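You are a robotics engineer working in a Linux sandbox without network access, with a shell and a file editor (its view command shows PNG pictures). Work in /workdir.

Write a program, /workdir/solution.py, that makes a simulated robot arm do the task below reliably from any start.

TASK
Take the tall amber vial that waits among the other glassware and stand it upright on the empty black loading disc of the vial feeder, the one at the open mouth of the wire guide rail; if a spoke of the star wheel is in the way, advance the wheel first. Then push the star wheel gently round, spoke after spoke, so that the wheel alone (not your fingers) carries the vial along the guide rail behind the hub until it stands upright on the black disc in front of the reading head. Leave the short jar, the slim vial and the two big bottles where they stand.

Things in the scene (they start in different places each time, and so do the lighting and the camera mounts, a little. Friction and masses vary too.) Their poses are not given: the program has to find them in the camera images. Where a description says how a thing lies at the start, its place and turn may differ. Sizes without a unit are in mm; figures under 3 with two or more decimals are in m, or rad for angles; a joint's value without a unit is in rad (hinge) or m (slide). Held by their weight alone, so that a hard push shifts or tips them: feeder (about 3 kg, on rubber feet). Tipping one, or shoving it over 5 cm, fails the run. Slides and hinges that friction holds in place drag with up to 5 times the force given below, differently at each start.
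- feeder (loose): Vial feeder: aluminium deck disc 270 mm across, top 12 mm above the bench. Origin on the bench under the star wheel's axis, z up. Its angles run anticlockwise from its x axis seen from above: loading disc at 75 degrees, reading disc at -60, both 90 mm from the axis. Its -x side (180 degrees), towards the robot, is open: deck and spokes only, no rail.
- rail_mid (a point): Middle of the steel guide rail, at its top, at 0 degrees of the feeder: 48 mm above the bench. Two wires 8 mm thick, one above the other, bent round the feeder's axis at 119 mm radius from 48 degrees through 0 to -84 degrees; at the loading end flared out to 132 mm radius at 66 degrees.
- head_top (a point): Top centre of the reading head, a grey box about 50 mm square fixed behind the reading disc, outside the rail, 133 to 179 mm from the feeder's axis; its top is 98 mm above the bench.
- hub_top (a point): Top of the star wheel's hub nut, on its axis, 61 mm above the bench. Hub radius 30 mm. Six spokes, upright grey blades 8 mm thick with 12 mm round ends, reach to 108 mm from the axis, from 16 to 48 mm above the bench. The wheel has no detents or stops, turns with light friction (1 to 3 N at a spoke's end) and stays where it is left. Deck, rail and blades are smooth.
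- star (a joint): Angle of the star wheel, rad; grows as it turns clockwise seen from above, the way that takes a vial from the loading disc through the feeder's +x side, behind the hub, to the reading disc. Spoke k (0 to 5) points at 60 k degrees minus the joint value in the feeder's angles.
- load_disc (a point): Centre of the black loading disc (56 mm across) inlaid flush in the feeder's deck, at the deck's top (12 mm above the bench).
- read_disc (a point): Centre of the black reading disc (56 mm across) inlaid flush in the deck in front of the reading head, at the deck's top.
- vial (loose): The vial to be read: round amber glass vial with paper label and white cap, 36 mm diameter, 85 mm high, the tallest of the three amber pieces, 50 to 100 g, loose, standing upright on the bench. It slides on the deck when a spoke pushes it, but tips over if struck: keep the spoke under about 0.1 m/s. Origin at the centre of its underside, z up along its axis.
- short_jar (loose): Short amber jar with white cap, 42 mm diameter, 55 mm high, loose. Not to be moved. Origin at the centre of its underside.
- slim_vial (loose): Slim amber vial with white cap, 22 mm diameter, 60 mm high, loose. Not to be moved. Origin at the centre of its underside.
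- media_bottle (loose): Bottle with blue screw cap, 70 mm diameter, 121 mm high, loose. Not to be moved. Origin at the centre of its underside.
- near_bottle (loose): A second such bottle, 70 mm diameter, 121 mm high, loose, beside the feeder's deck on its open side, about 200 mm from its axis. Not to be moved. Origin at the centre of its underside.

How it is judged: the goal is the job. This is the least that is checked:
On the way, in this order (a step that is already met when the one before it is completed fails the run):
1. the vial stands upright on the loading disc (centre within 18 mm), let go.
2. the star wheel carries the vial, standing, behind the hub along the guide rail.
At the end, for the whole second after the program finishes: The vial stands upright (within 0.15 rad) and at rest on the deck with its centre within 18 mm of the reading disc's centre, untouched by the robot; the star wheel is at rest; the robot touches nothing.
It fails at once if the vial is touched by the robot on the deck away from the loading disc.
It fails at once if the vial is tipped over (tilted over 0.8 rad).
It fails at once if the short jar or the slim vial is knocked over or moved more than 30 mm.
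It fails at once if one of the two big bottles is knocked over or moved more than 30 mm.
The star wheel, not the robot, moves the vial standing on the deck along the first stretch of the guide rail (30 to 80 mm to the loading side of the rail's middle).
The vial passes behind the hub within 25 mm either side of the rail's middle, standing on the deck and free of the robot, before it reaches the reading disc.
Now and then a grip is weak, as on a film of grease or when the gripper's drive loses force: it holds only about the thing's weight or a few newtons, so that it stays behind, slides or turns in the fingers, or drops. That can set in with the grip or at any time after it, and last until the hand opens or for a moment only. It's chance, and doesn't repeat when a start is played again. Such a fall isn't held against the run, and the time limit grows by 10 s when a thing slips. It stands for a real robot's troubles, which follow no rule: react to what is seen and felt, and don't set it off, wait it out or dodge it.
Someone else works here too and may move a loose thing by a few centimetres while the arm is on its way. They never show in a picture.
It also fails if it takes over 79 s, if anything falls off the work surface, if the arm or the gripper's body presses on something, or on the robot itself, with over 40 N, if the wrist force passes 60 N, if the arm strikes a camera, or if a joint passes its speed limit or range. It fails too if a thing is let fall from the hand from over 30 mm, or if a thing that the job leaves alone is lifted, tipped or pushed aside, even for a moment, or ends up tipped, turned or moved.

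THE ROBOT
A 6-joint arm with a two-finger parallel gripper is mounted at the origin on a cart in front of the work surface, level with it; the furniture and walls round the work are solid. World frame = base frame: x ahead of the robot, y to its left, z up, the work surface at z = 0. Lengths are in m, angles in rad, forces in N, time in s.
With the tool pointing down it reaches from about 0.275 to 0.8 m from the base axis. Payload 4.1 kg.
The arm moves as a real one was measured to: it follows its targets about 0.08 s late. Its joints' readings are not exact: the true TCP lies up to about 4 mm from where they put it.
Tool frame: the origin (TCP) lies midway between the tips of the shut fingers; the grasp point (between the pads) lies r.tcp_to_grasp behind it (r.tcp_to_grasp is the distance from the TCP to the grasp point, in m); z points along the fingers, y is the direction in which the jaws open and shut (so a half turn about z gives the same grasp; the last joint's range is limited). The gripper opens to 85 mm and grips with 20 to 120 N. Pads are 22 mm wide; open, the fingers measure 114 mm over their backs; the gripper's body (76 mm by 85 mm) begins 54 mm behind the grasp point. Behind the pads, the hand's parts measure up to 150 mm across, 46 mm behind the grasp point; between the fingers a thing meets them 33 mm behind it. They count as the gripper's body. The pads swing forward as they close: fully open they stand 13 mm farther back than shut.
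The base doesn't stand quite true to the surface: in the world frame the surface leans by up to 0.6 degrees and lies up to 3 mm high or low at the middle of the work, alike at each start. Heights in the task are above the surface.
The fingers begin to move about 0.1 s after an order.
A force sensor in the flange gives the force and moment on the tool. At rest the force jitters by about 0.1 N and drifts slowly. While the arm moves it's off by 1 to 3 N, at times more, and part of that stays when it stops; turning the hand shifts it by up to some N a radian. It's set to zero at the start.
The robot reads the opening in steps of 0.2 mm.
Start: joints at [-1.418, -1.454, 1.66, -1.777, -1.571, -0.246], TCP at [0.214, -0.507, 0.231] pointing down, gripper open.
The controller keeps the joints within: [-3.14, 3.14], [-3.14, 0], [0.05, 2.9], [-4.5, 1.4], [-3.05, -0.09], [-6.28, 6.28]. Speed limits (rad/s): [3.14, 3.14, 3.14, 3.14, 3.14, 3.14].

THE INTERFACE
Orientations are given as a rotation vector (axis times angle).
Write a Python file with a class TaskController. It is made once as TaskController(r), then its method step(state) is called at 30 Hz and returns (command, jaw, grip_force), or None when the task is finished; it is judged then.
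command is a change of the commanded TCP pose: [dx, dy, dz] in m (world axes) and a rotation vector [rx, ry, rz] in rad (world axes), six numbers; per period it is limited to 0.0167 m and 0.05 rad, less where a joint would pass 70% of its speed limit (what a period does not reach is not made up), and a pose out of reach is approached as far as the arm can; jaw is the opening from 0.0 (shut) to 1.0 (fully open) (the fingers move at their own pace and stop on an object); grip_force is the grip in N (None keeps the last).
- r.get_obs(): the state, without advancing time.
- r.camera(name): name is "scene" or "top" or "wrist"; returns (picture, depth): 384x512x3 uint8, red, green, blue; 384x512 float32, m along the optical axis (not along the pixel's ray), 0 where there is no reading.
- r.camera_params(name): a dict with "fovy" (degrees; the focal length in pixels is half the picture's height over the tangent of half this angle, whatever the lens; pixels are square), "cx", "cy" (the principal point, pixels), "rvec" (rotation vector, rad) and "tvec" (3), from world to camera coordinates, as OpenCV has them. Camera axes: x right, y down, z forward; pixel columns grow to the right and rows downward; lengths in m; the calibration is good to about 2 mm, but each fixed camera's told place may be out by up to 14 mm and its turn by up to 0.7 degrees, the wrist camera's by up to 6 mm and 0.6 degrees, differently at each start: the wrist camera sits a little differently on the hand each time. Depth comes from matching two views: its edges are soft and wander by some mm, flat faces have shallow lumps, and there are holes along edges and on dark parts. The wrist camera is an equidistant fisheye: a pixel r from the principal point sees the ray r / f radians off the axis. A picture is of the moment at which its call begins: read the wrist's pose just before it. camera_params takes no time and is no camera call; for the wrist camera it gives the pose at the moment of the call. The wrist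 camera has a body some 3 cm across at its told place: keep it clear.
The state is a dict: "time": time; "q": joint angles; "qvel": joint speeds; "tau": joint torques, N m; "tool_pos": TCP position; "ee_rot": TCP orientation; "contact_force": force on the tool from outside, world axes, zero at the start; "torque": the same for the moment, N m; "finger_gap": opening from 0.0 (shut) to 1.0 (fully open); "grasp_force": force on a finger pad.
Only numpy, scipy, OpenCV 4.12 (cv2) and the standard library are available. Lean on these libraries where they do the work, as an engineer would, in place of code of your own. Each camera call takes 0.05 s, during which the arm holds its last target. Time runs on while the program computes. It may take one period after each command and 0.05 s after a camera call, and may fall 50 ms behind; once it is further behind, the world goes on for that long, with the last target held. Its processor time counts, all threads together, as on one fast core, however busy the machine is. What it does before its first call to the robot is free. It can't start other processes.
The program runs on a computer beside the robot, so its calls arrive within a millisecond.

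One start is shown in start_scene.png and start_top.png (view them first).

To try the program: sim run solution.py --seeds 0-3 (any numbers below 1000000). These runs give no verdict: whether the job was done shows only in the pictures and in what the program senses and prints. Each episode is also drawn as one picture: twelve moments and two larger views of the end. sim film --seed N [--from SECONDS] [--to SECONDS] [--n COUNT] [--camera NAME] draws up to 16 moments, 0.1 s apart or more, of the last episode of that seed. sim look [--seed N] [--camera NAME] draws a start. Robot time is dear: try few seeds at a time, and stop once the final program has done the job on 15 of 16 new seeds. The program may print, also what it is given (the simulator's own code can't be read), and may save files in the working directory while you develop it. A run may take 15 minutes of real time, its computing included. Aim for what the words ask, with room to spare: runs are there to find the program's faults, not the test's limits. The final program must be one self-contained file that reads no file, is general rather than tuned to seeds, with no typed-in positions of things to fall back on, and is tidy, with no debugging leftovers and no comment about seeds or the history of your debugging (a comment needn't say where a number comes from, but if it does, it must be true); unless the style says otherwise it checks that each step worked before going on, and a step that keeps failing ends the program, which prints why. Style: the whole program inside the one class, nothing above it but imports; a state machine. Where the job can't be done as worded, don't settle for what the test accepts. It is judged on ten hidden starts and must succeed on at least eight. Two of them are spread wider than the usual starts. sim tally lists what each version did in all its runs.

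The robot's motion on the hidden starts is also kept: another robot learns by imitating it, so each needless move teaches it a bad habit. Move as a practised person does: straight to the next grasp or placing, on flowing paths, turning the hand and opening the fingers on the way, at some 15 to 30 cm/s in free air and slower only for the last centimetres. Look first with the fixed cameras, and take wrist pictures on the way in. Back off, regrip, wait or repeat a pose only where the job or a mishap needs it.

View /workdir/start_scene.png

View /workdir/start_top.png

```bash
cd /workdir; ls -la; sim --help; sim run --help; sim look --help; sim film --help; nproc; python3 -c "import cv2,scipy,numpy;print(cv2.__version__,scipy.__version__,numpy.__version__)"; python3 -c "import matplotlib"
```

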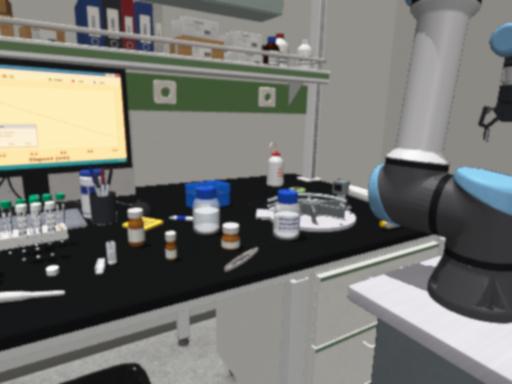

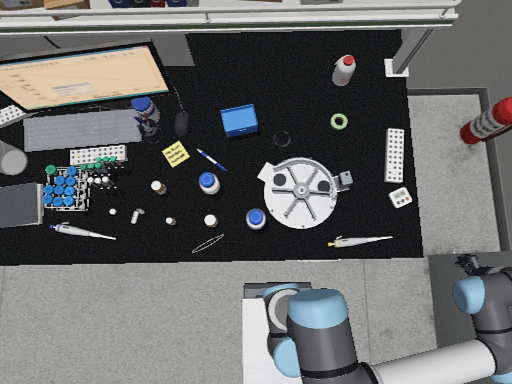

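```text
total 584
drwxr-xr-x  3 agent agent   4096 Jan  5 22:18 .
drwxr-xr-x 23 root  root    4096 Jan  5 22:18 ..
drwxr-xr-x  2 agent agent   4096 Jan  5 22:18 pics
-rw-r--r--  1 agent agent 216190 Jan  1  1970 start_scene.png
-rw-r--r--  1 agent agent 364953 Jan  1  1970 start_top.png
usage: sim [-h] {run,look,film,tally} ...

positional arguments:
  {run,look,film,tally}

options:
  -h, --help            show this help message and exit
usage: sim run [-h] [--seeds SEEDS] [--film] program

positional arguments:
  program

options:
  -h, --help     show this help message and exit
  --seeds SEEDS
  --film
usage: sim look [-h] [--seed SEED] [--camera CAMERA]

options:
  -h, --help       show this help message and exit
  --seed SEED
  --camera CAMERA
usage: sim film [-h] [--seed SEED] [--from START] [--to STOP] [--n N]
                [--camera CAMERA]

options:
  -h, --help       show this help message and exit
  --seed SEED
  --from START
  --to STOP
  --n N
  --camera CAMERA
4
4.12.0 1.16.1 2.3.5
Traceback (most recent call last):
  File "<string>", line 1, in <module>
    import matplotlib
ModuleNotFoundError: No module named 'matplotlib'
```

```bash
cd /workdir; mkdir -p data; cat > cap.py <<'E'
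import numpy as np, pickle, time, os
class TaskController:
    def __init__(s,r): s.r=r
    def step(s,st):
        d={'st':st,'g':s.r.tcp_to_grasp}
        for n in ('top','scene','wrist'):
            d[n]=(s.r.camera_params(n),)+tuple(s.r.camera(n))
        d['top2']=(s.r.camera_params('top'),)+tuple(s.r.camera('top'))
        k=len([f for f in os.listdir('data') if f.startswith('c')])
        fn='data/c%d.pkl'%int(abs(d['top'][0]['tvec'][0])*1e7)
        pickle.dump(d,open(fn,'wb'))
        print(fn,st,s.r.tcp_to_grasp,[d[n][0] for n in ('top','scene','wrist')])
        return None
E
time sim run cap.py --seeds 0-3; ls data pics
```

```text
seed 0: ran (1.5 s)
  peaks (forces smoothed over 0.04 s; joint_speed as a share of its limit): {'wrist_N': 0.03, 'joint_speed': 0.0}
  printed:
    data/c1236672.pkl {'time': 0.0, 'q': array([-1.4181  , -1.4535  ,  1.660008, -1.777296, -1.5708  , -0.246108]), 'qvel': array([ 1.79836121e-03, -1.02956167e-03, -3.28737757e-03, -2.14158191e-03,
           -2.84402344e-03,  2.17493599e-05]), 'tau': array([ 1.64808701e-01, -2.79305969e+01, -2.26790713e+01, -2.55086312e+00,
            4.78219824e-03,  1.38138999e-02]), 'tool_pos': array([ 0.21357278, -0.50681741,  0.23130186]), 'ee_rot': array([-2.61745155e+00,  1.73739133e+00,  1.30727712e-05]), 'contact_force': array([0., 0., 0.]), 'torque': array([-4.59878132e-05, -6.47063224e-04,  3.91415273e-04]), 'grasp_force': 0.0, 'finger_gap': 1.0008196721311475} 0.0187 [{'fovy': 54.436177527029656, 'cx': 256.98457044978267, 'cy': 191.44858332152955, 'rvec': array([ 2.12681229, -2.13268694,  0.19486886]), 'tvec': array([0.12366729, 0.54472665, 1.30365147])}, {'fovy': 56.465819081213056, 'cx': 261.65972516249633, 'cy': 191.75212122132817, 'rvec': array([ 0.96758803, -1.8738847 ,  1.42274198]), 'tvec': array([0.3521556 , 0.15986835, 0.63035863])}, {'fovy': 61.43678303123843, 'cx': 251.37386801297444, 'cy': 186.83754691033556, 'rvec': array([-0.60236576,  2.98444333,  0.46473359]), 'tvec': array([0.00725194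, 0.48395416, 0.54755276])}]
seed 1: ran (1.5 s)
  peaks (forces smoothed over 0.04 s; joint_speed as a share of its limit): {'wrist_N': 0.03, 'joint_speed': 0.0}
  printed:
    data/c1250040.pkl {'time': 0.0, 'q': array([-1.4181  , -1.4535  ,  1.659996, -1.777308, -1.5708  , -0.246096]), 'qvel': array([-0.00071412,  0.00074156, -0.00275151, -0.00078067,  0.00414744,
            0.00319193]), 'tau': array([  0.17227742, -27.97576021, -22.66202505,  -2.54574833,
             0.04284113,   0.03211022]), 'tool_pos': array([ 0.21357393, -0.50682485,  0.23130886]), 'ee_rot': array([ 2.61743248e+00, -1.73740130e+00,  1.23109195e-05]), 'contact_force': array([0., 0., 0.]), 'torque': array([0.00749983, 0.0049996 , 0.00282602]), 'grasp_force': 0.0, 'finger_gap': 1.0008196721311475} 0.0187 [{'fovy': 54.436177527029656, 'cx': 256.98457044978267, 'cy': 191.44858332152955, 'rvec': array([ 2.12158159, -2.16175882,  0.1681238 ]), 'tvec': array([0.12500407, 0.49991199, 1.30704488])}, {'fovy': 56.465819081213056, 'cx': 261.65972516249633, 'cy': 191.75212122132817, 'rvec': array([ 1.01542896, -1.84482019,  1.41716541]), 'tvec': array([0.39426523, 0.1667356 , 0.61268093])}, {'fovy': 61.43678303123843, 'cx': 251.37386801297444, 'cy': 186.83754691033556, 'rvec': array([-0.60236576,  2.98444333,  0.46473359]), 'tvec': array([0.00724918, 0.48395275, 0.5475571 ])}]
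seed 2: ran (1.5 s)
  peaks (forces smoothed over 0.04 s; joint_speed as a share of its limit): {'wrist_N': 0.03, 'joint_speed': 0.0}
  printed:
    data/c1289035.pkl {'time': 0.0, 'q': array([-1.418088, -1.4535  ,  1.660008, -1.777296, -1.5708  , -0.246096]), 'qvel': array([-0.0011672 , -0.00152686,  0.00266151,  0.00068144,  0.00238695,
           -0.0026498 ]), 'tau': array([ 1.64932428e-01, -2.80061195e+01, -2.26804172e+01, -2.55154972e+00,
            7.90734743e-03, -2.47718790e-02]), 'tool_pos': array([ 0.21357886, -0.50681485,  0.23130186]), 'ee_rot': array([-2.61745155e+00,  1.73739133e+00,  1.30728406e-05]), 'contact_force': array([0., 0., 0.]), 'torque': array([-0.00011513,  0.00108956,  0.00082163]), 'grasp_force': 0.0, 'finger_gap': 1.0008196721311475} 0.0187 [{'fovy': 54.436177527029656, 'cx': 256.98457044978267, 'cy': 191.44858332152955, 'rvec': array([ 2.09270322, -2.1586461 ,  0.18379193]), 'tvec': array([0.12890353, 0.52871262, 1.33280742])}, {'fovy': 56.465819081213056, 'cx': 261.65972516249633, 'cy': 191.75212122132817, 'rvec': array([ 1.01351603, -1.86248669,  1.42232995]), 'tvec': array([0.35817082, 0.16377744, 0.63542822])}, {'fovy': 61.43678303123843, 'cx': 251.37386801297444, 'cy': 186.83754691033556, 'rvec': array([-0.60236576,  2.98444333,  0.46473359]), 'tvec': array([0.00724488, 0.48394712, 0.54756158])}]
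seed 3: ran (1.5 s)
  peaks (forces smoothed over 0.04 s; joint_speed as a share of its limit): {'wrist_N': 0.03, 'joint_speed': 0.0}
  printed:
    data/c1101908.pkl {'time': 0.0, 'q': array([-1.4181  , -1.4535  ,  1.659996, -1.777296, -1.570788, -0.246096]), 'qvel': array([-0.00176555,  0.00191642,  0.00074868,  0.00140467, -0.0005323 ,
           -0.00179659]), 'tau': array([ 1.36106208e-01, -2.80571261e+01, -2.26881764e+01, -2.51290997e+00,
            2.41598271e-02, -4.90172388e-03]), 'tool_pos': array([ 0.21357667, -0.50682111,  0.23130766]), 'ee_rot': array([-2.61744179e+00,  1.73740747e+00, -1.35554011e-05]), 'contact_force': array([0., 0., 0.]), 'torque': array([-0.0059042 ,  0.00092476,  0.00450092]), 'grasp_force': 0.0, 'finger_gap': 1.0008196721311475} 0.0187 [{'fovy': 54.436177527029656, 'cx': 256.98457044978267, 'cy': 191.44858332152955, 'rvec': array([ 2.12560479, -2.15103104,  0.17606246]), 'tvec': array([0.11019081, 0.52253118, 1.33291122])}, {'fovy': 56.465819081213056, 'cx': 261.65972516249633, 'cy': 191.75212122132817, 'rvec': array([ 1.04642296, -1.82906757,  1.44525173]), 'tvec': array([0.37825102, 0.19250535, 0.62590809])}, {'fovy': 61.43678303123843, 'cx': 251.37386801297444, 'cy': 186.83754691033556, 'rvec': array([-0.60236576,  2.98444333,  0.46473359]), 'tvec': array([0.00724986, 0.48395117, 0.54755481])}]
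4 run
data:
c1101908.pkl
c1236672.pkl
c1250040.pkl
c1289035.pkl

pics:

real	0m5.547s
user	0m0.019s
sys	0m0.004s
```

```bash
cd /workdir; sim run cap.py --seeds 4-11 | grep -o 'data/c[0-9]*.pkl' > l; i=4; for f in $(cat l); do mv $f data/s$i.pkl; i=$((i+1)); done
mv data/c1236672.pkl data/s0.pkl; mv data/c1250040.pkl data/s1.pkl; mv data/c1289035.pkl data/s2.pkl; mv data/c1101908.pkl data/s3.pkl
cat > u.py <<'E'
import numpy as np, pickle, cv2
def load(i): return pickle.load(open(f'data/s{i}.pkl','rb'))
def cloud(p,d,fish=False):
    f=192/np.tan(np.radians(p['fovy'])/2)
    v,u=np.mgrid[:384,:512]; x=(u-p['cx'])/f; y=(v-p['cy'])/f
    if fish:
        r=np.hypot(x,y)+1e-9; k=np.tan(r)/r; x=x*k;y=y*k
    R=cv2.Rodrigues(p['rvec'])[0]
    return (np.stack([x*d,y*d,d],-1)-p['tvec'])@R
def hm(P,d,lo=-.02,hi=.13):
    h=cv2.applyColorMap(np.uint8(np.clip((P[...,2]-lo)/(hi-lo),0,1)*255),cv2.COLORMAP_TURBO); h[d==0]=0; return h
E
cat > v.py <<'E'
from u import *
T=[];H=[]
for i in range(12):
    D=load(i);p,im,d=D['top'];P=cloud(p,d)
    T.append(cv2.resize(im[110:280,110:400],None,fx=2,fy=2,interpolation=cv2.INTER_CUBIC));H.append(cv2.resize(hm(P,d)[110:280,110:400],None,fx=2,fy=2,interpolation=0))
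    for n in('top','scene','wrist'):
        p=D[n][0];R=cv2.Rodrigues(p['rvec'])[0];
        if i<2:print(n,-R.T@p['tvec'],R[2])
g=lambda T:np.vstack([np.hstack(T[i:i+3]) for i in range(0,12,3)])
cv2.imwrite('pics/a.png',g(T)[...,::-1]);cv2.imwrite('pics/b.png',g(H))
D=load(0);o=[]
for n in('top','scene','wrist'):
    p,im,d=D[n];o.append(np.vstack([im[...,::-1],hm(cloud(p,d,n=='wrist'),d)]))
cv2.imwrite('pics/c.png',np.hstack(o))
Rt=cv2.Rodrigues(D['st']['ee_rot'])[0];R=cv2.Rodrigues(p['rvec'])[0]
print(Rt,Rt.T@(-R.T@p['tvec']-D['st']['tool_pos']),Rt.T@R.T)
E
python3 v.py
```

View /workdir/pics/a.png

View /workdir/pics/b.png

View /workdir/pics/c.png

```text
top [0.30491873 0.12781829 1.37920808] [ 0.17759936 -0.0041814  -0.98409399]
scene [-0.27661147  0.60418901  0.32460005] [ 0.80300941 -0.53848813 -0.25535549]
wrist [ 0.25044872 -0.57550145  0.37436848] [-0.1187195   0.28009499 -0.952603  ]
top [0.29475936 0.12012609 1.36842646] [ 0.15411856 -0.0033597  -0.98804665]
scene [-0.25699879  0.62490059  0.3194912 ] [ 0.81965073 -0.51295603 -0.25504666]
wrist [ 0.25044618 -0.5755025   0.37437304] [-0.1187195   0.28009499 -0.952603  ]
[[ 3.88316776e-01 -9.21525953e-01 -4.89700149e-06]
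 [-9.21525953e-01 -3.88316776e-01  7.67120104e-06]
 [-8.97079868e-06  1.53385790e-06 -1.00000000e+00]] [ 0.07761238 -0.00731075 -0.14306733] [[-3.62882611e-04 -9.52605872e-01 -3.04207036e-01]
 [ 9.99999627e-01 -5.84056311e-04  6.36056939e-04]
 [-7.83585614e-04 -3.04206692e-01  9.52605729e-01]]
```

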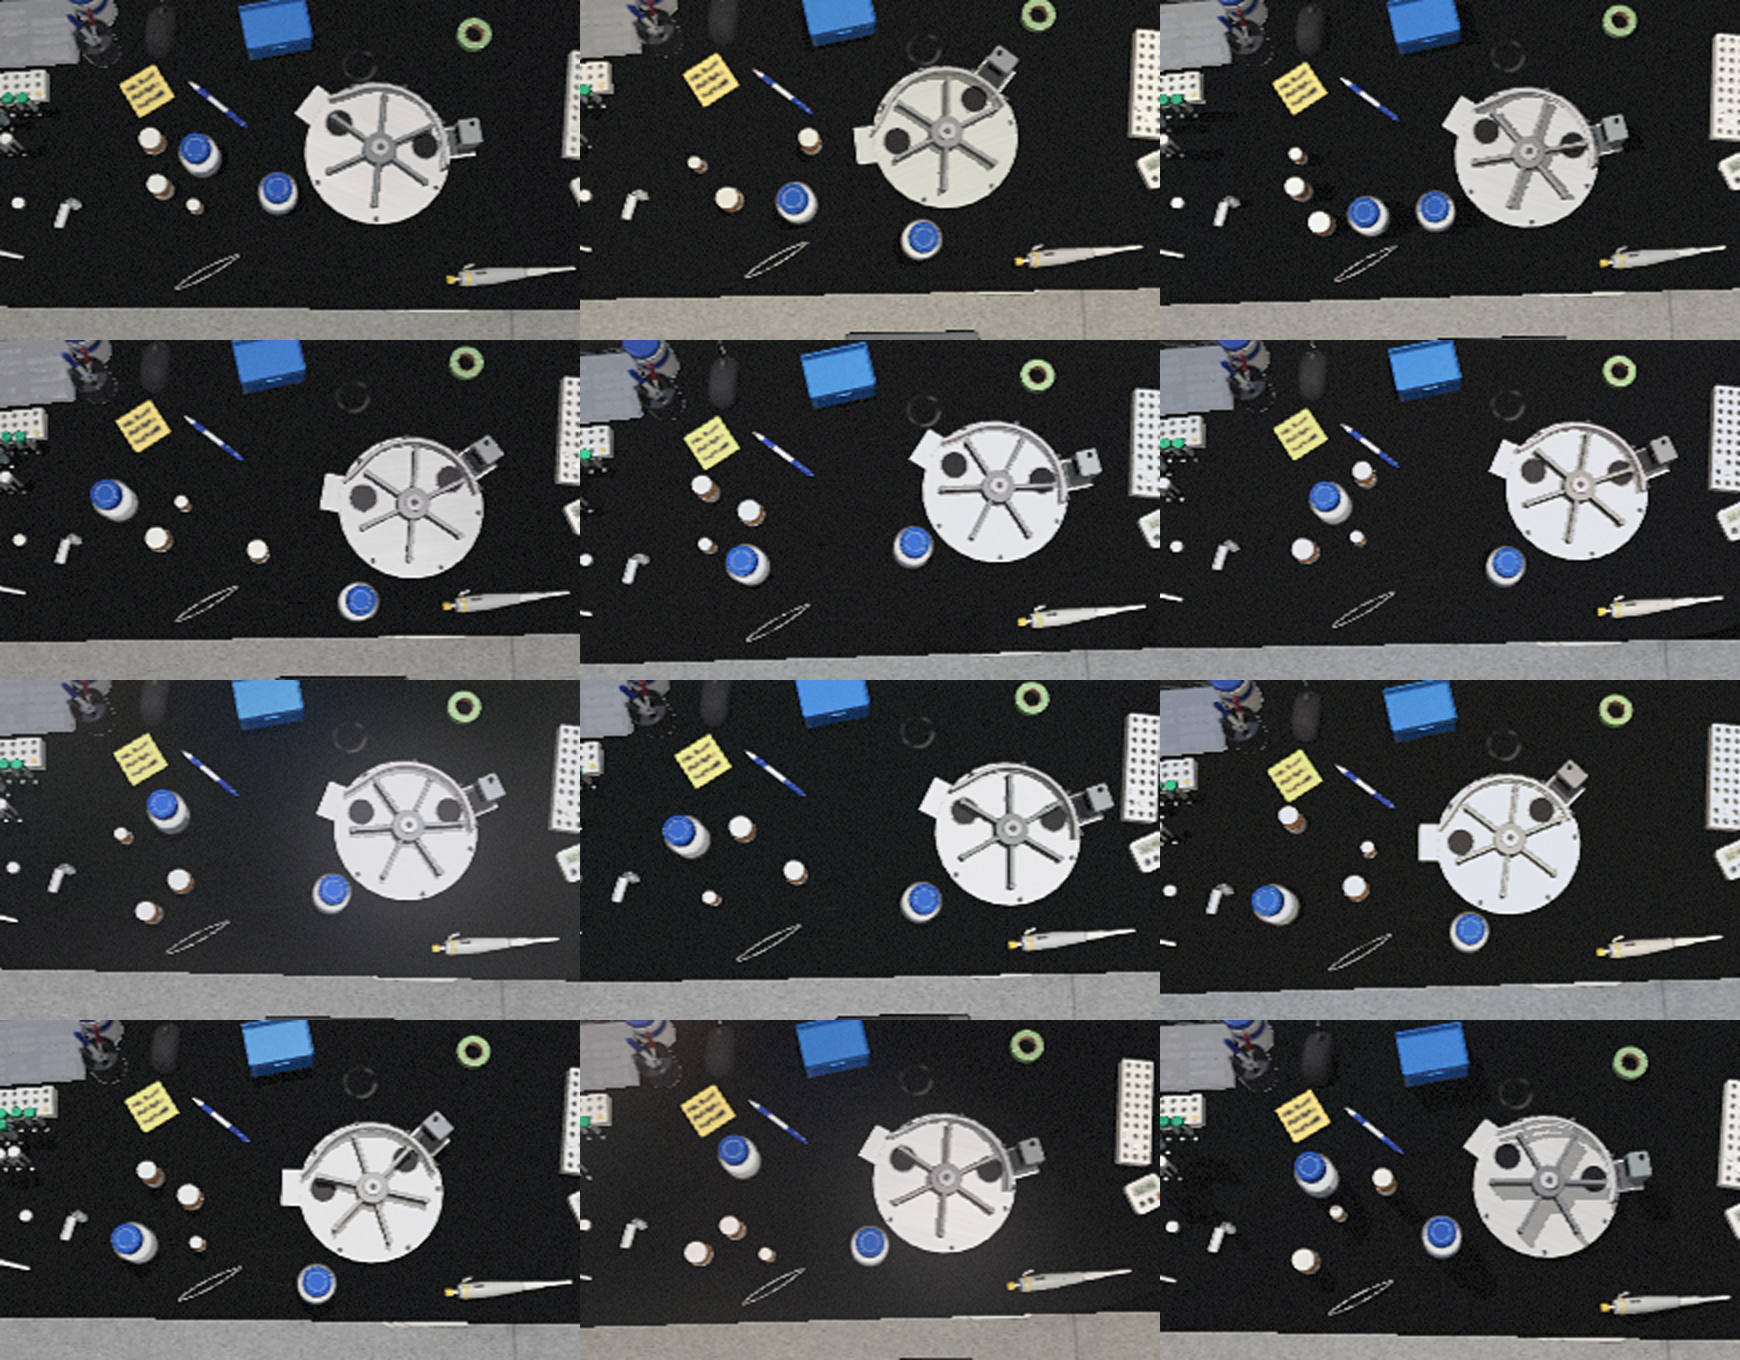

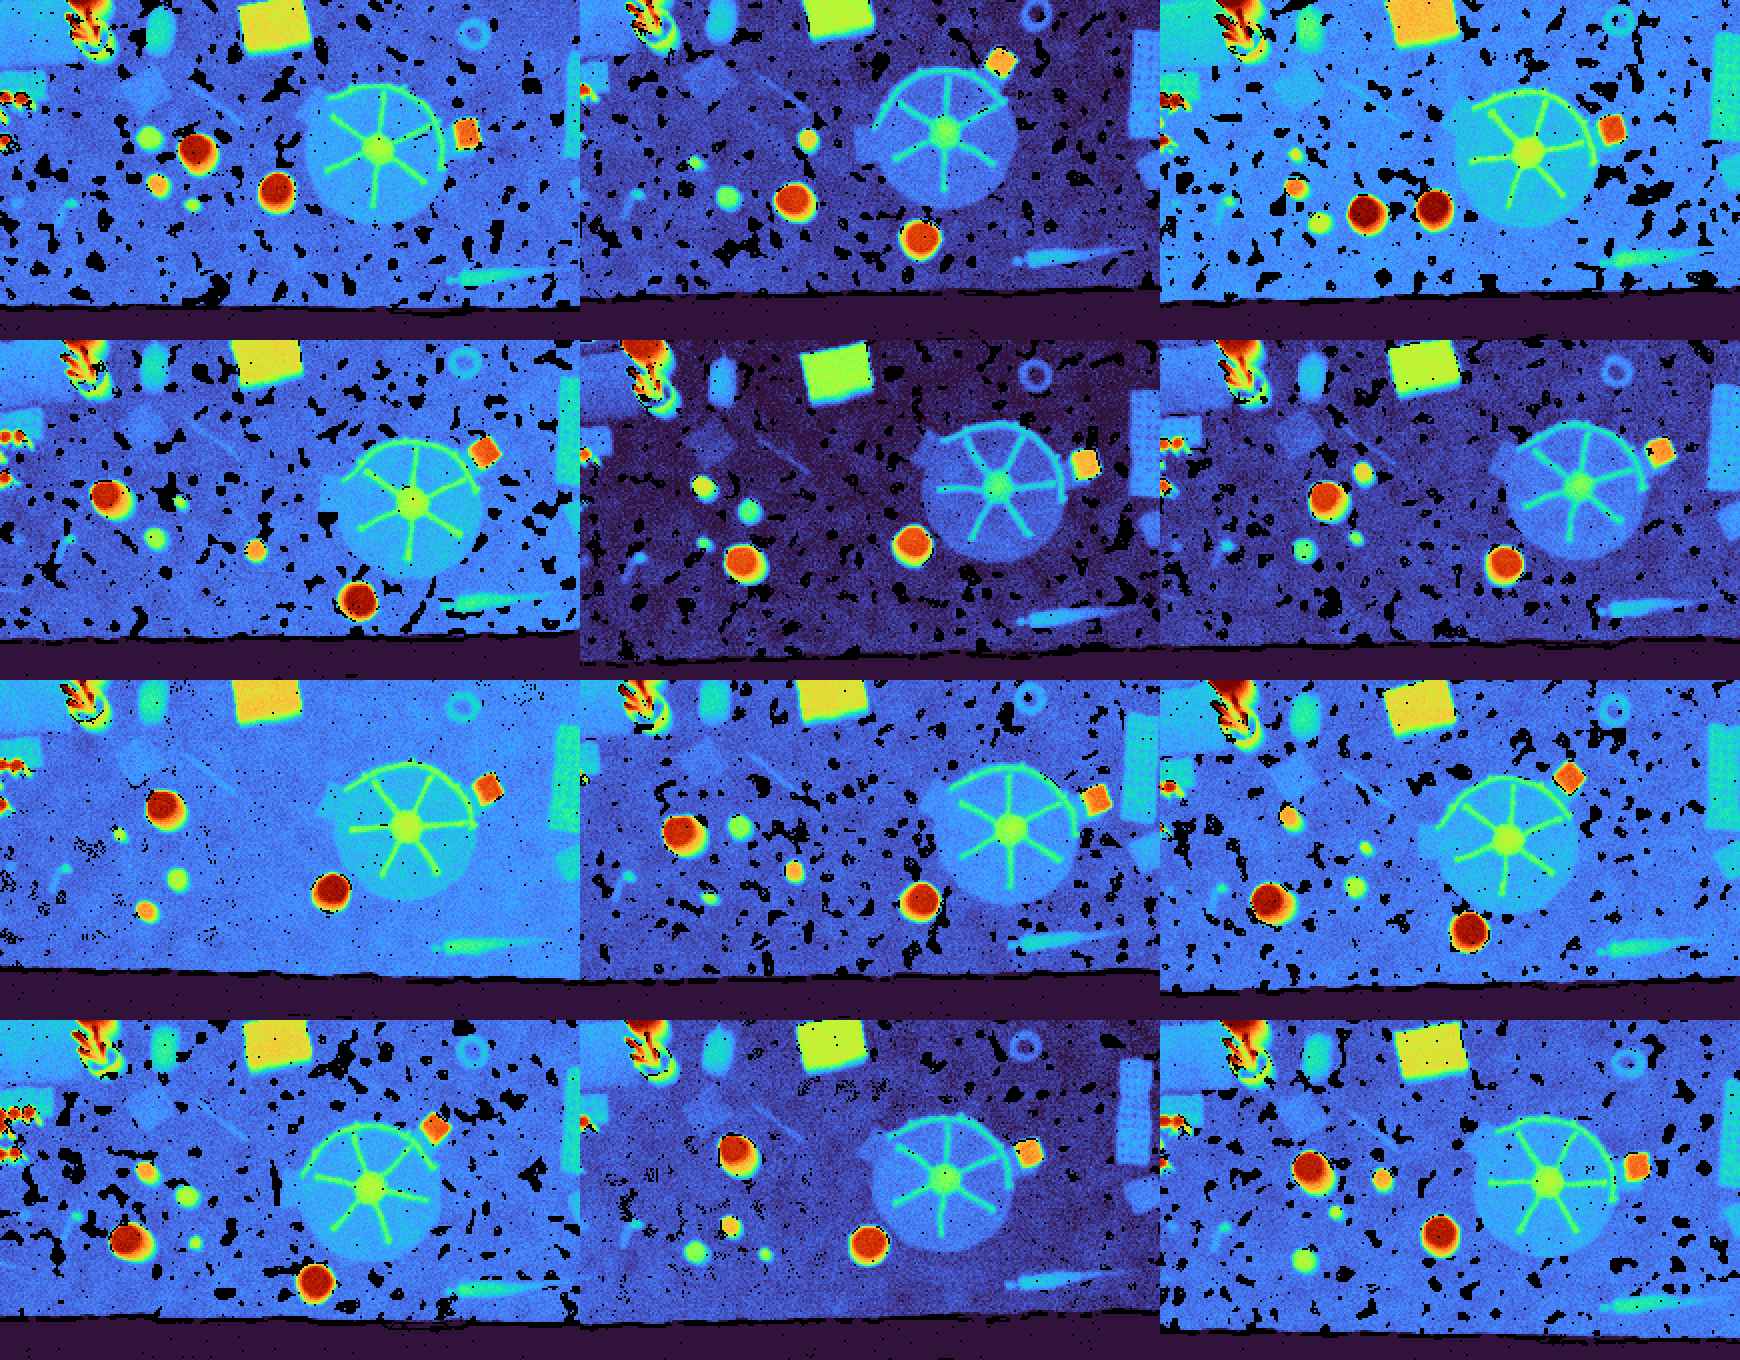

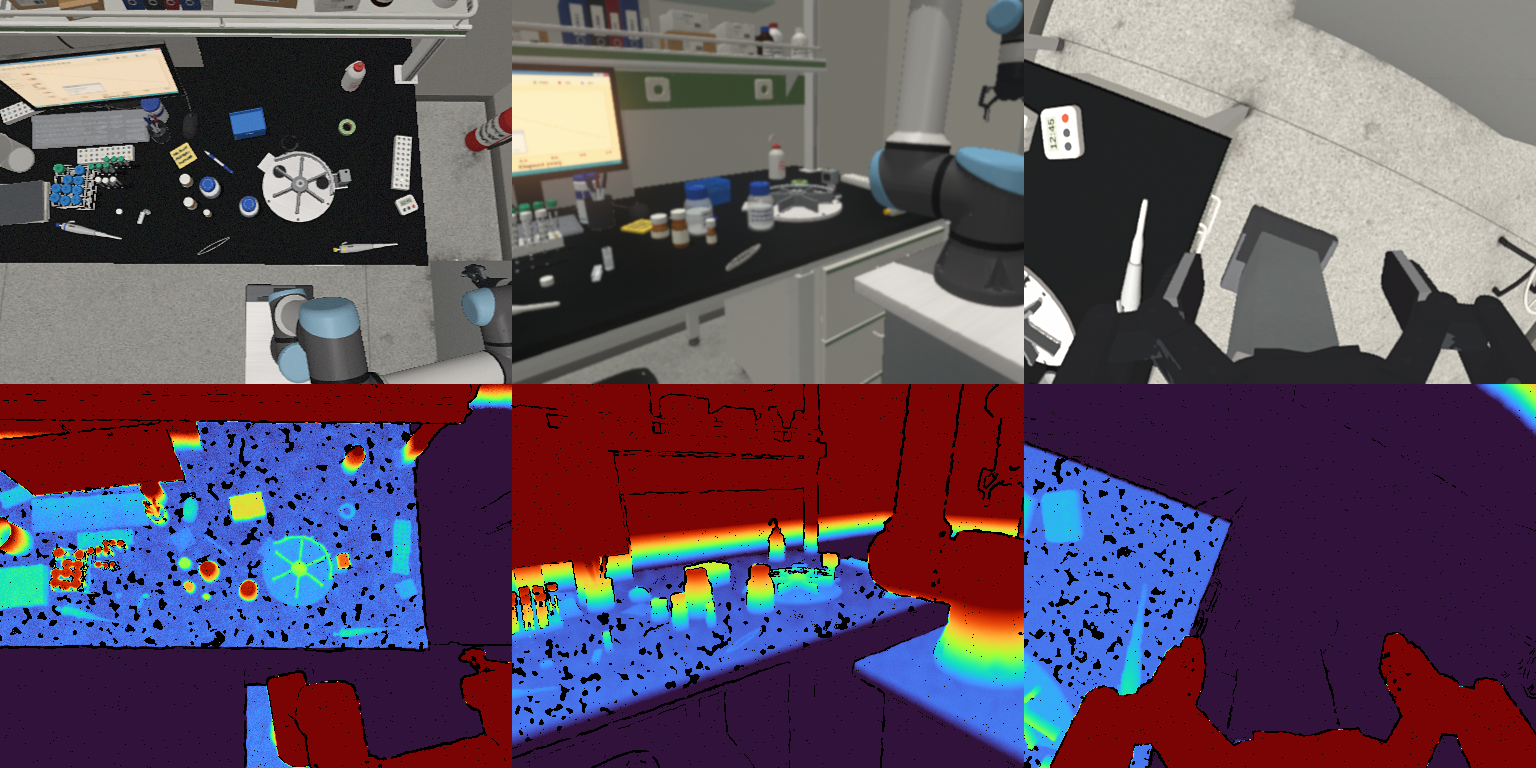

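```bash
cd /workdir; cat > v2.py <<'E'
from u import *
np.set_printoptions(precision=1,suppress=True,linewidth=150)
A=[]
for i in range(12):
    D=load(i);p,im,d=D['wrist'];P=cloud(p,d,True)
    Rt=cv2.Rodrigues(D['st']['ee_rot'])[0];T=(P-D['st']['tool_pos'])@Rt*1000
    k=np.ones((3,3),np.uint8);sm=(cv2.dilate(d,k)-cv2.erode(d,k)<.006)&(d>0)
    Q=T[sm&(T[...,2]<20)]
    o=[]
    for s in(-1,1):
        F=Q[(Q[:,1]*s>25)];tip=np.percentile(F[F[:,2]>-35,2],99)
        G=F[(F[:,2]>tip-15)]
        o+=[tip,np.percentile(G[:,0],90),np.percentile(G[:,0],2),s*np.percentile(G[:,1]*s,10),s*np.percentile(G[:,1]*s,98)]
    print(np.array(o));A.append(o)
    if i==0:
        c=np.zeros((600,1500,3),np.uint8)
        for q in Q:
            cv2.circle(c,(int(450+q[1]*5),int(560+q[2]*5)),1,(255,255,255));cv2.circle(c,(int(1150+q[0]*5),int(560+q[2]*5)),1,(255,255,255))
        cv2.imwrite('pics/a.png',c)
print(np.mean(A,0),np.std(A,0))
E
python3 v2.py
```

View /workdir/pics/a.png

```text
[-20.4   7.7 -10.4 -41.  -53.  -18.6   7.7 -10.7  44.1  55.4]
[-19.5   8.6  -9.4 -46.9 -58.9 -18.7   8.7 -10.1  38.1  49.7]
[-17.8   6.7 -11.1 -42.2 -54.3 -17.7   6.3 -12.2  42.7  54.3]
[-21.1  11.4  -6.6 -42.7 -54.5 -20.1  11.2  -7.3  42.2  53.5]
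[-14.4  11.7  -5.8 -42.8 -54.7 -13.4  12.1  -6.6  42.   52.9]
[-16.9  15.3  -3.  -41.5 -53.5 -15.6  14.9  -4.1  43.3  48.7]
[-22.2  10.8  -7.4 -41.1 -52.9 -21.   10.9  -8.1  43.8  55.6]
[-19.2  10.7  -7.3 -44.7 -56.6 -19.6  11.   -7.6  40.3  51.9]
[-19.2   9.7  -8.6 -45.2 -56.6 -19.1   9.3 -10.   39.9  51.8]
[-19.9  10.9  -7.2 -40.6 -52.8 -19.   10.8  -7.7  44.4  55.5]
[-15.4   7.1 -11.2 -46.7 -58.7 -14.9   7.5 -10.9  38.2  50.2]
[-16.    6.  -11.  -41.5 -53.8 -15.4   5.6 -12.3  43.7  55.4]
[-18.5   9.7  -8.2 -43.1 -55.  -17.8   9.7  -9.   41.9  52.9] [2.3 2.5 2.4 2.1 2.1 2.3 2.5 2.4 2.1 2.4]
```

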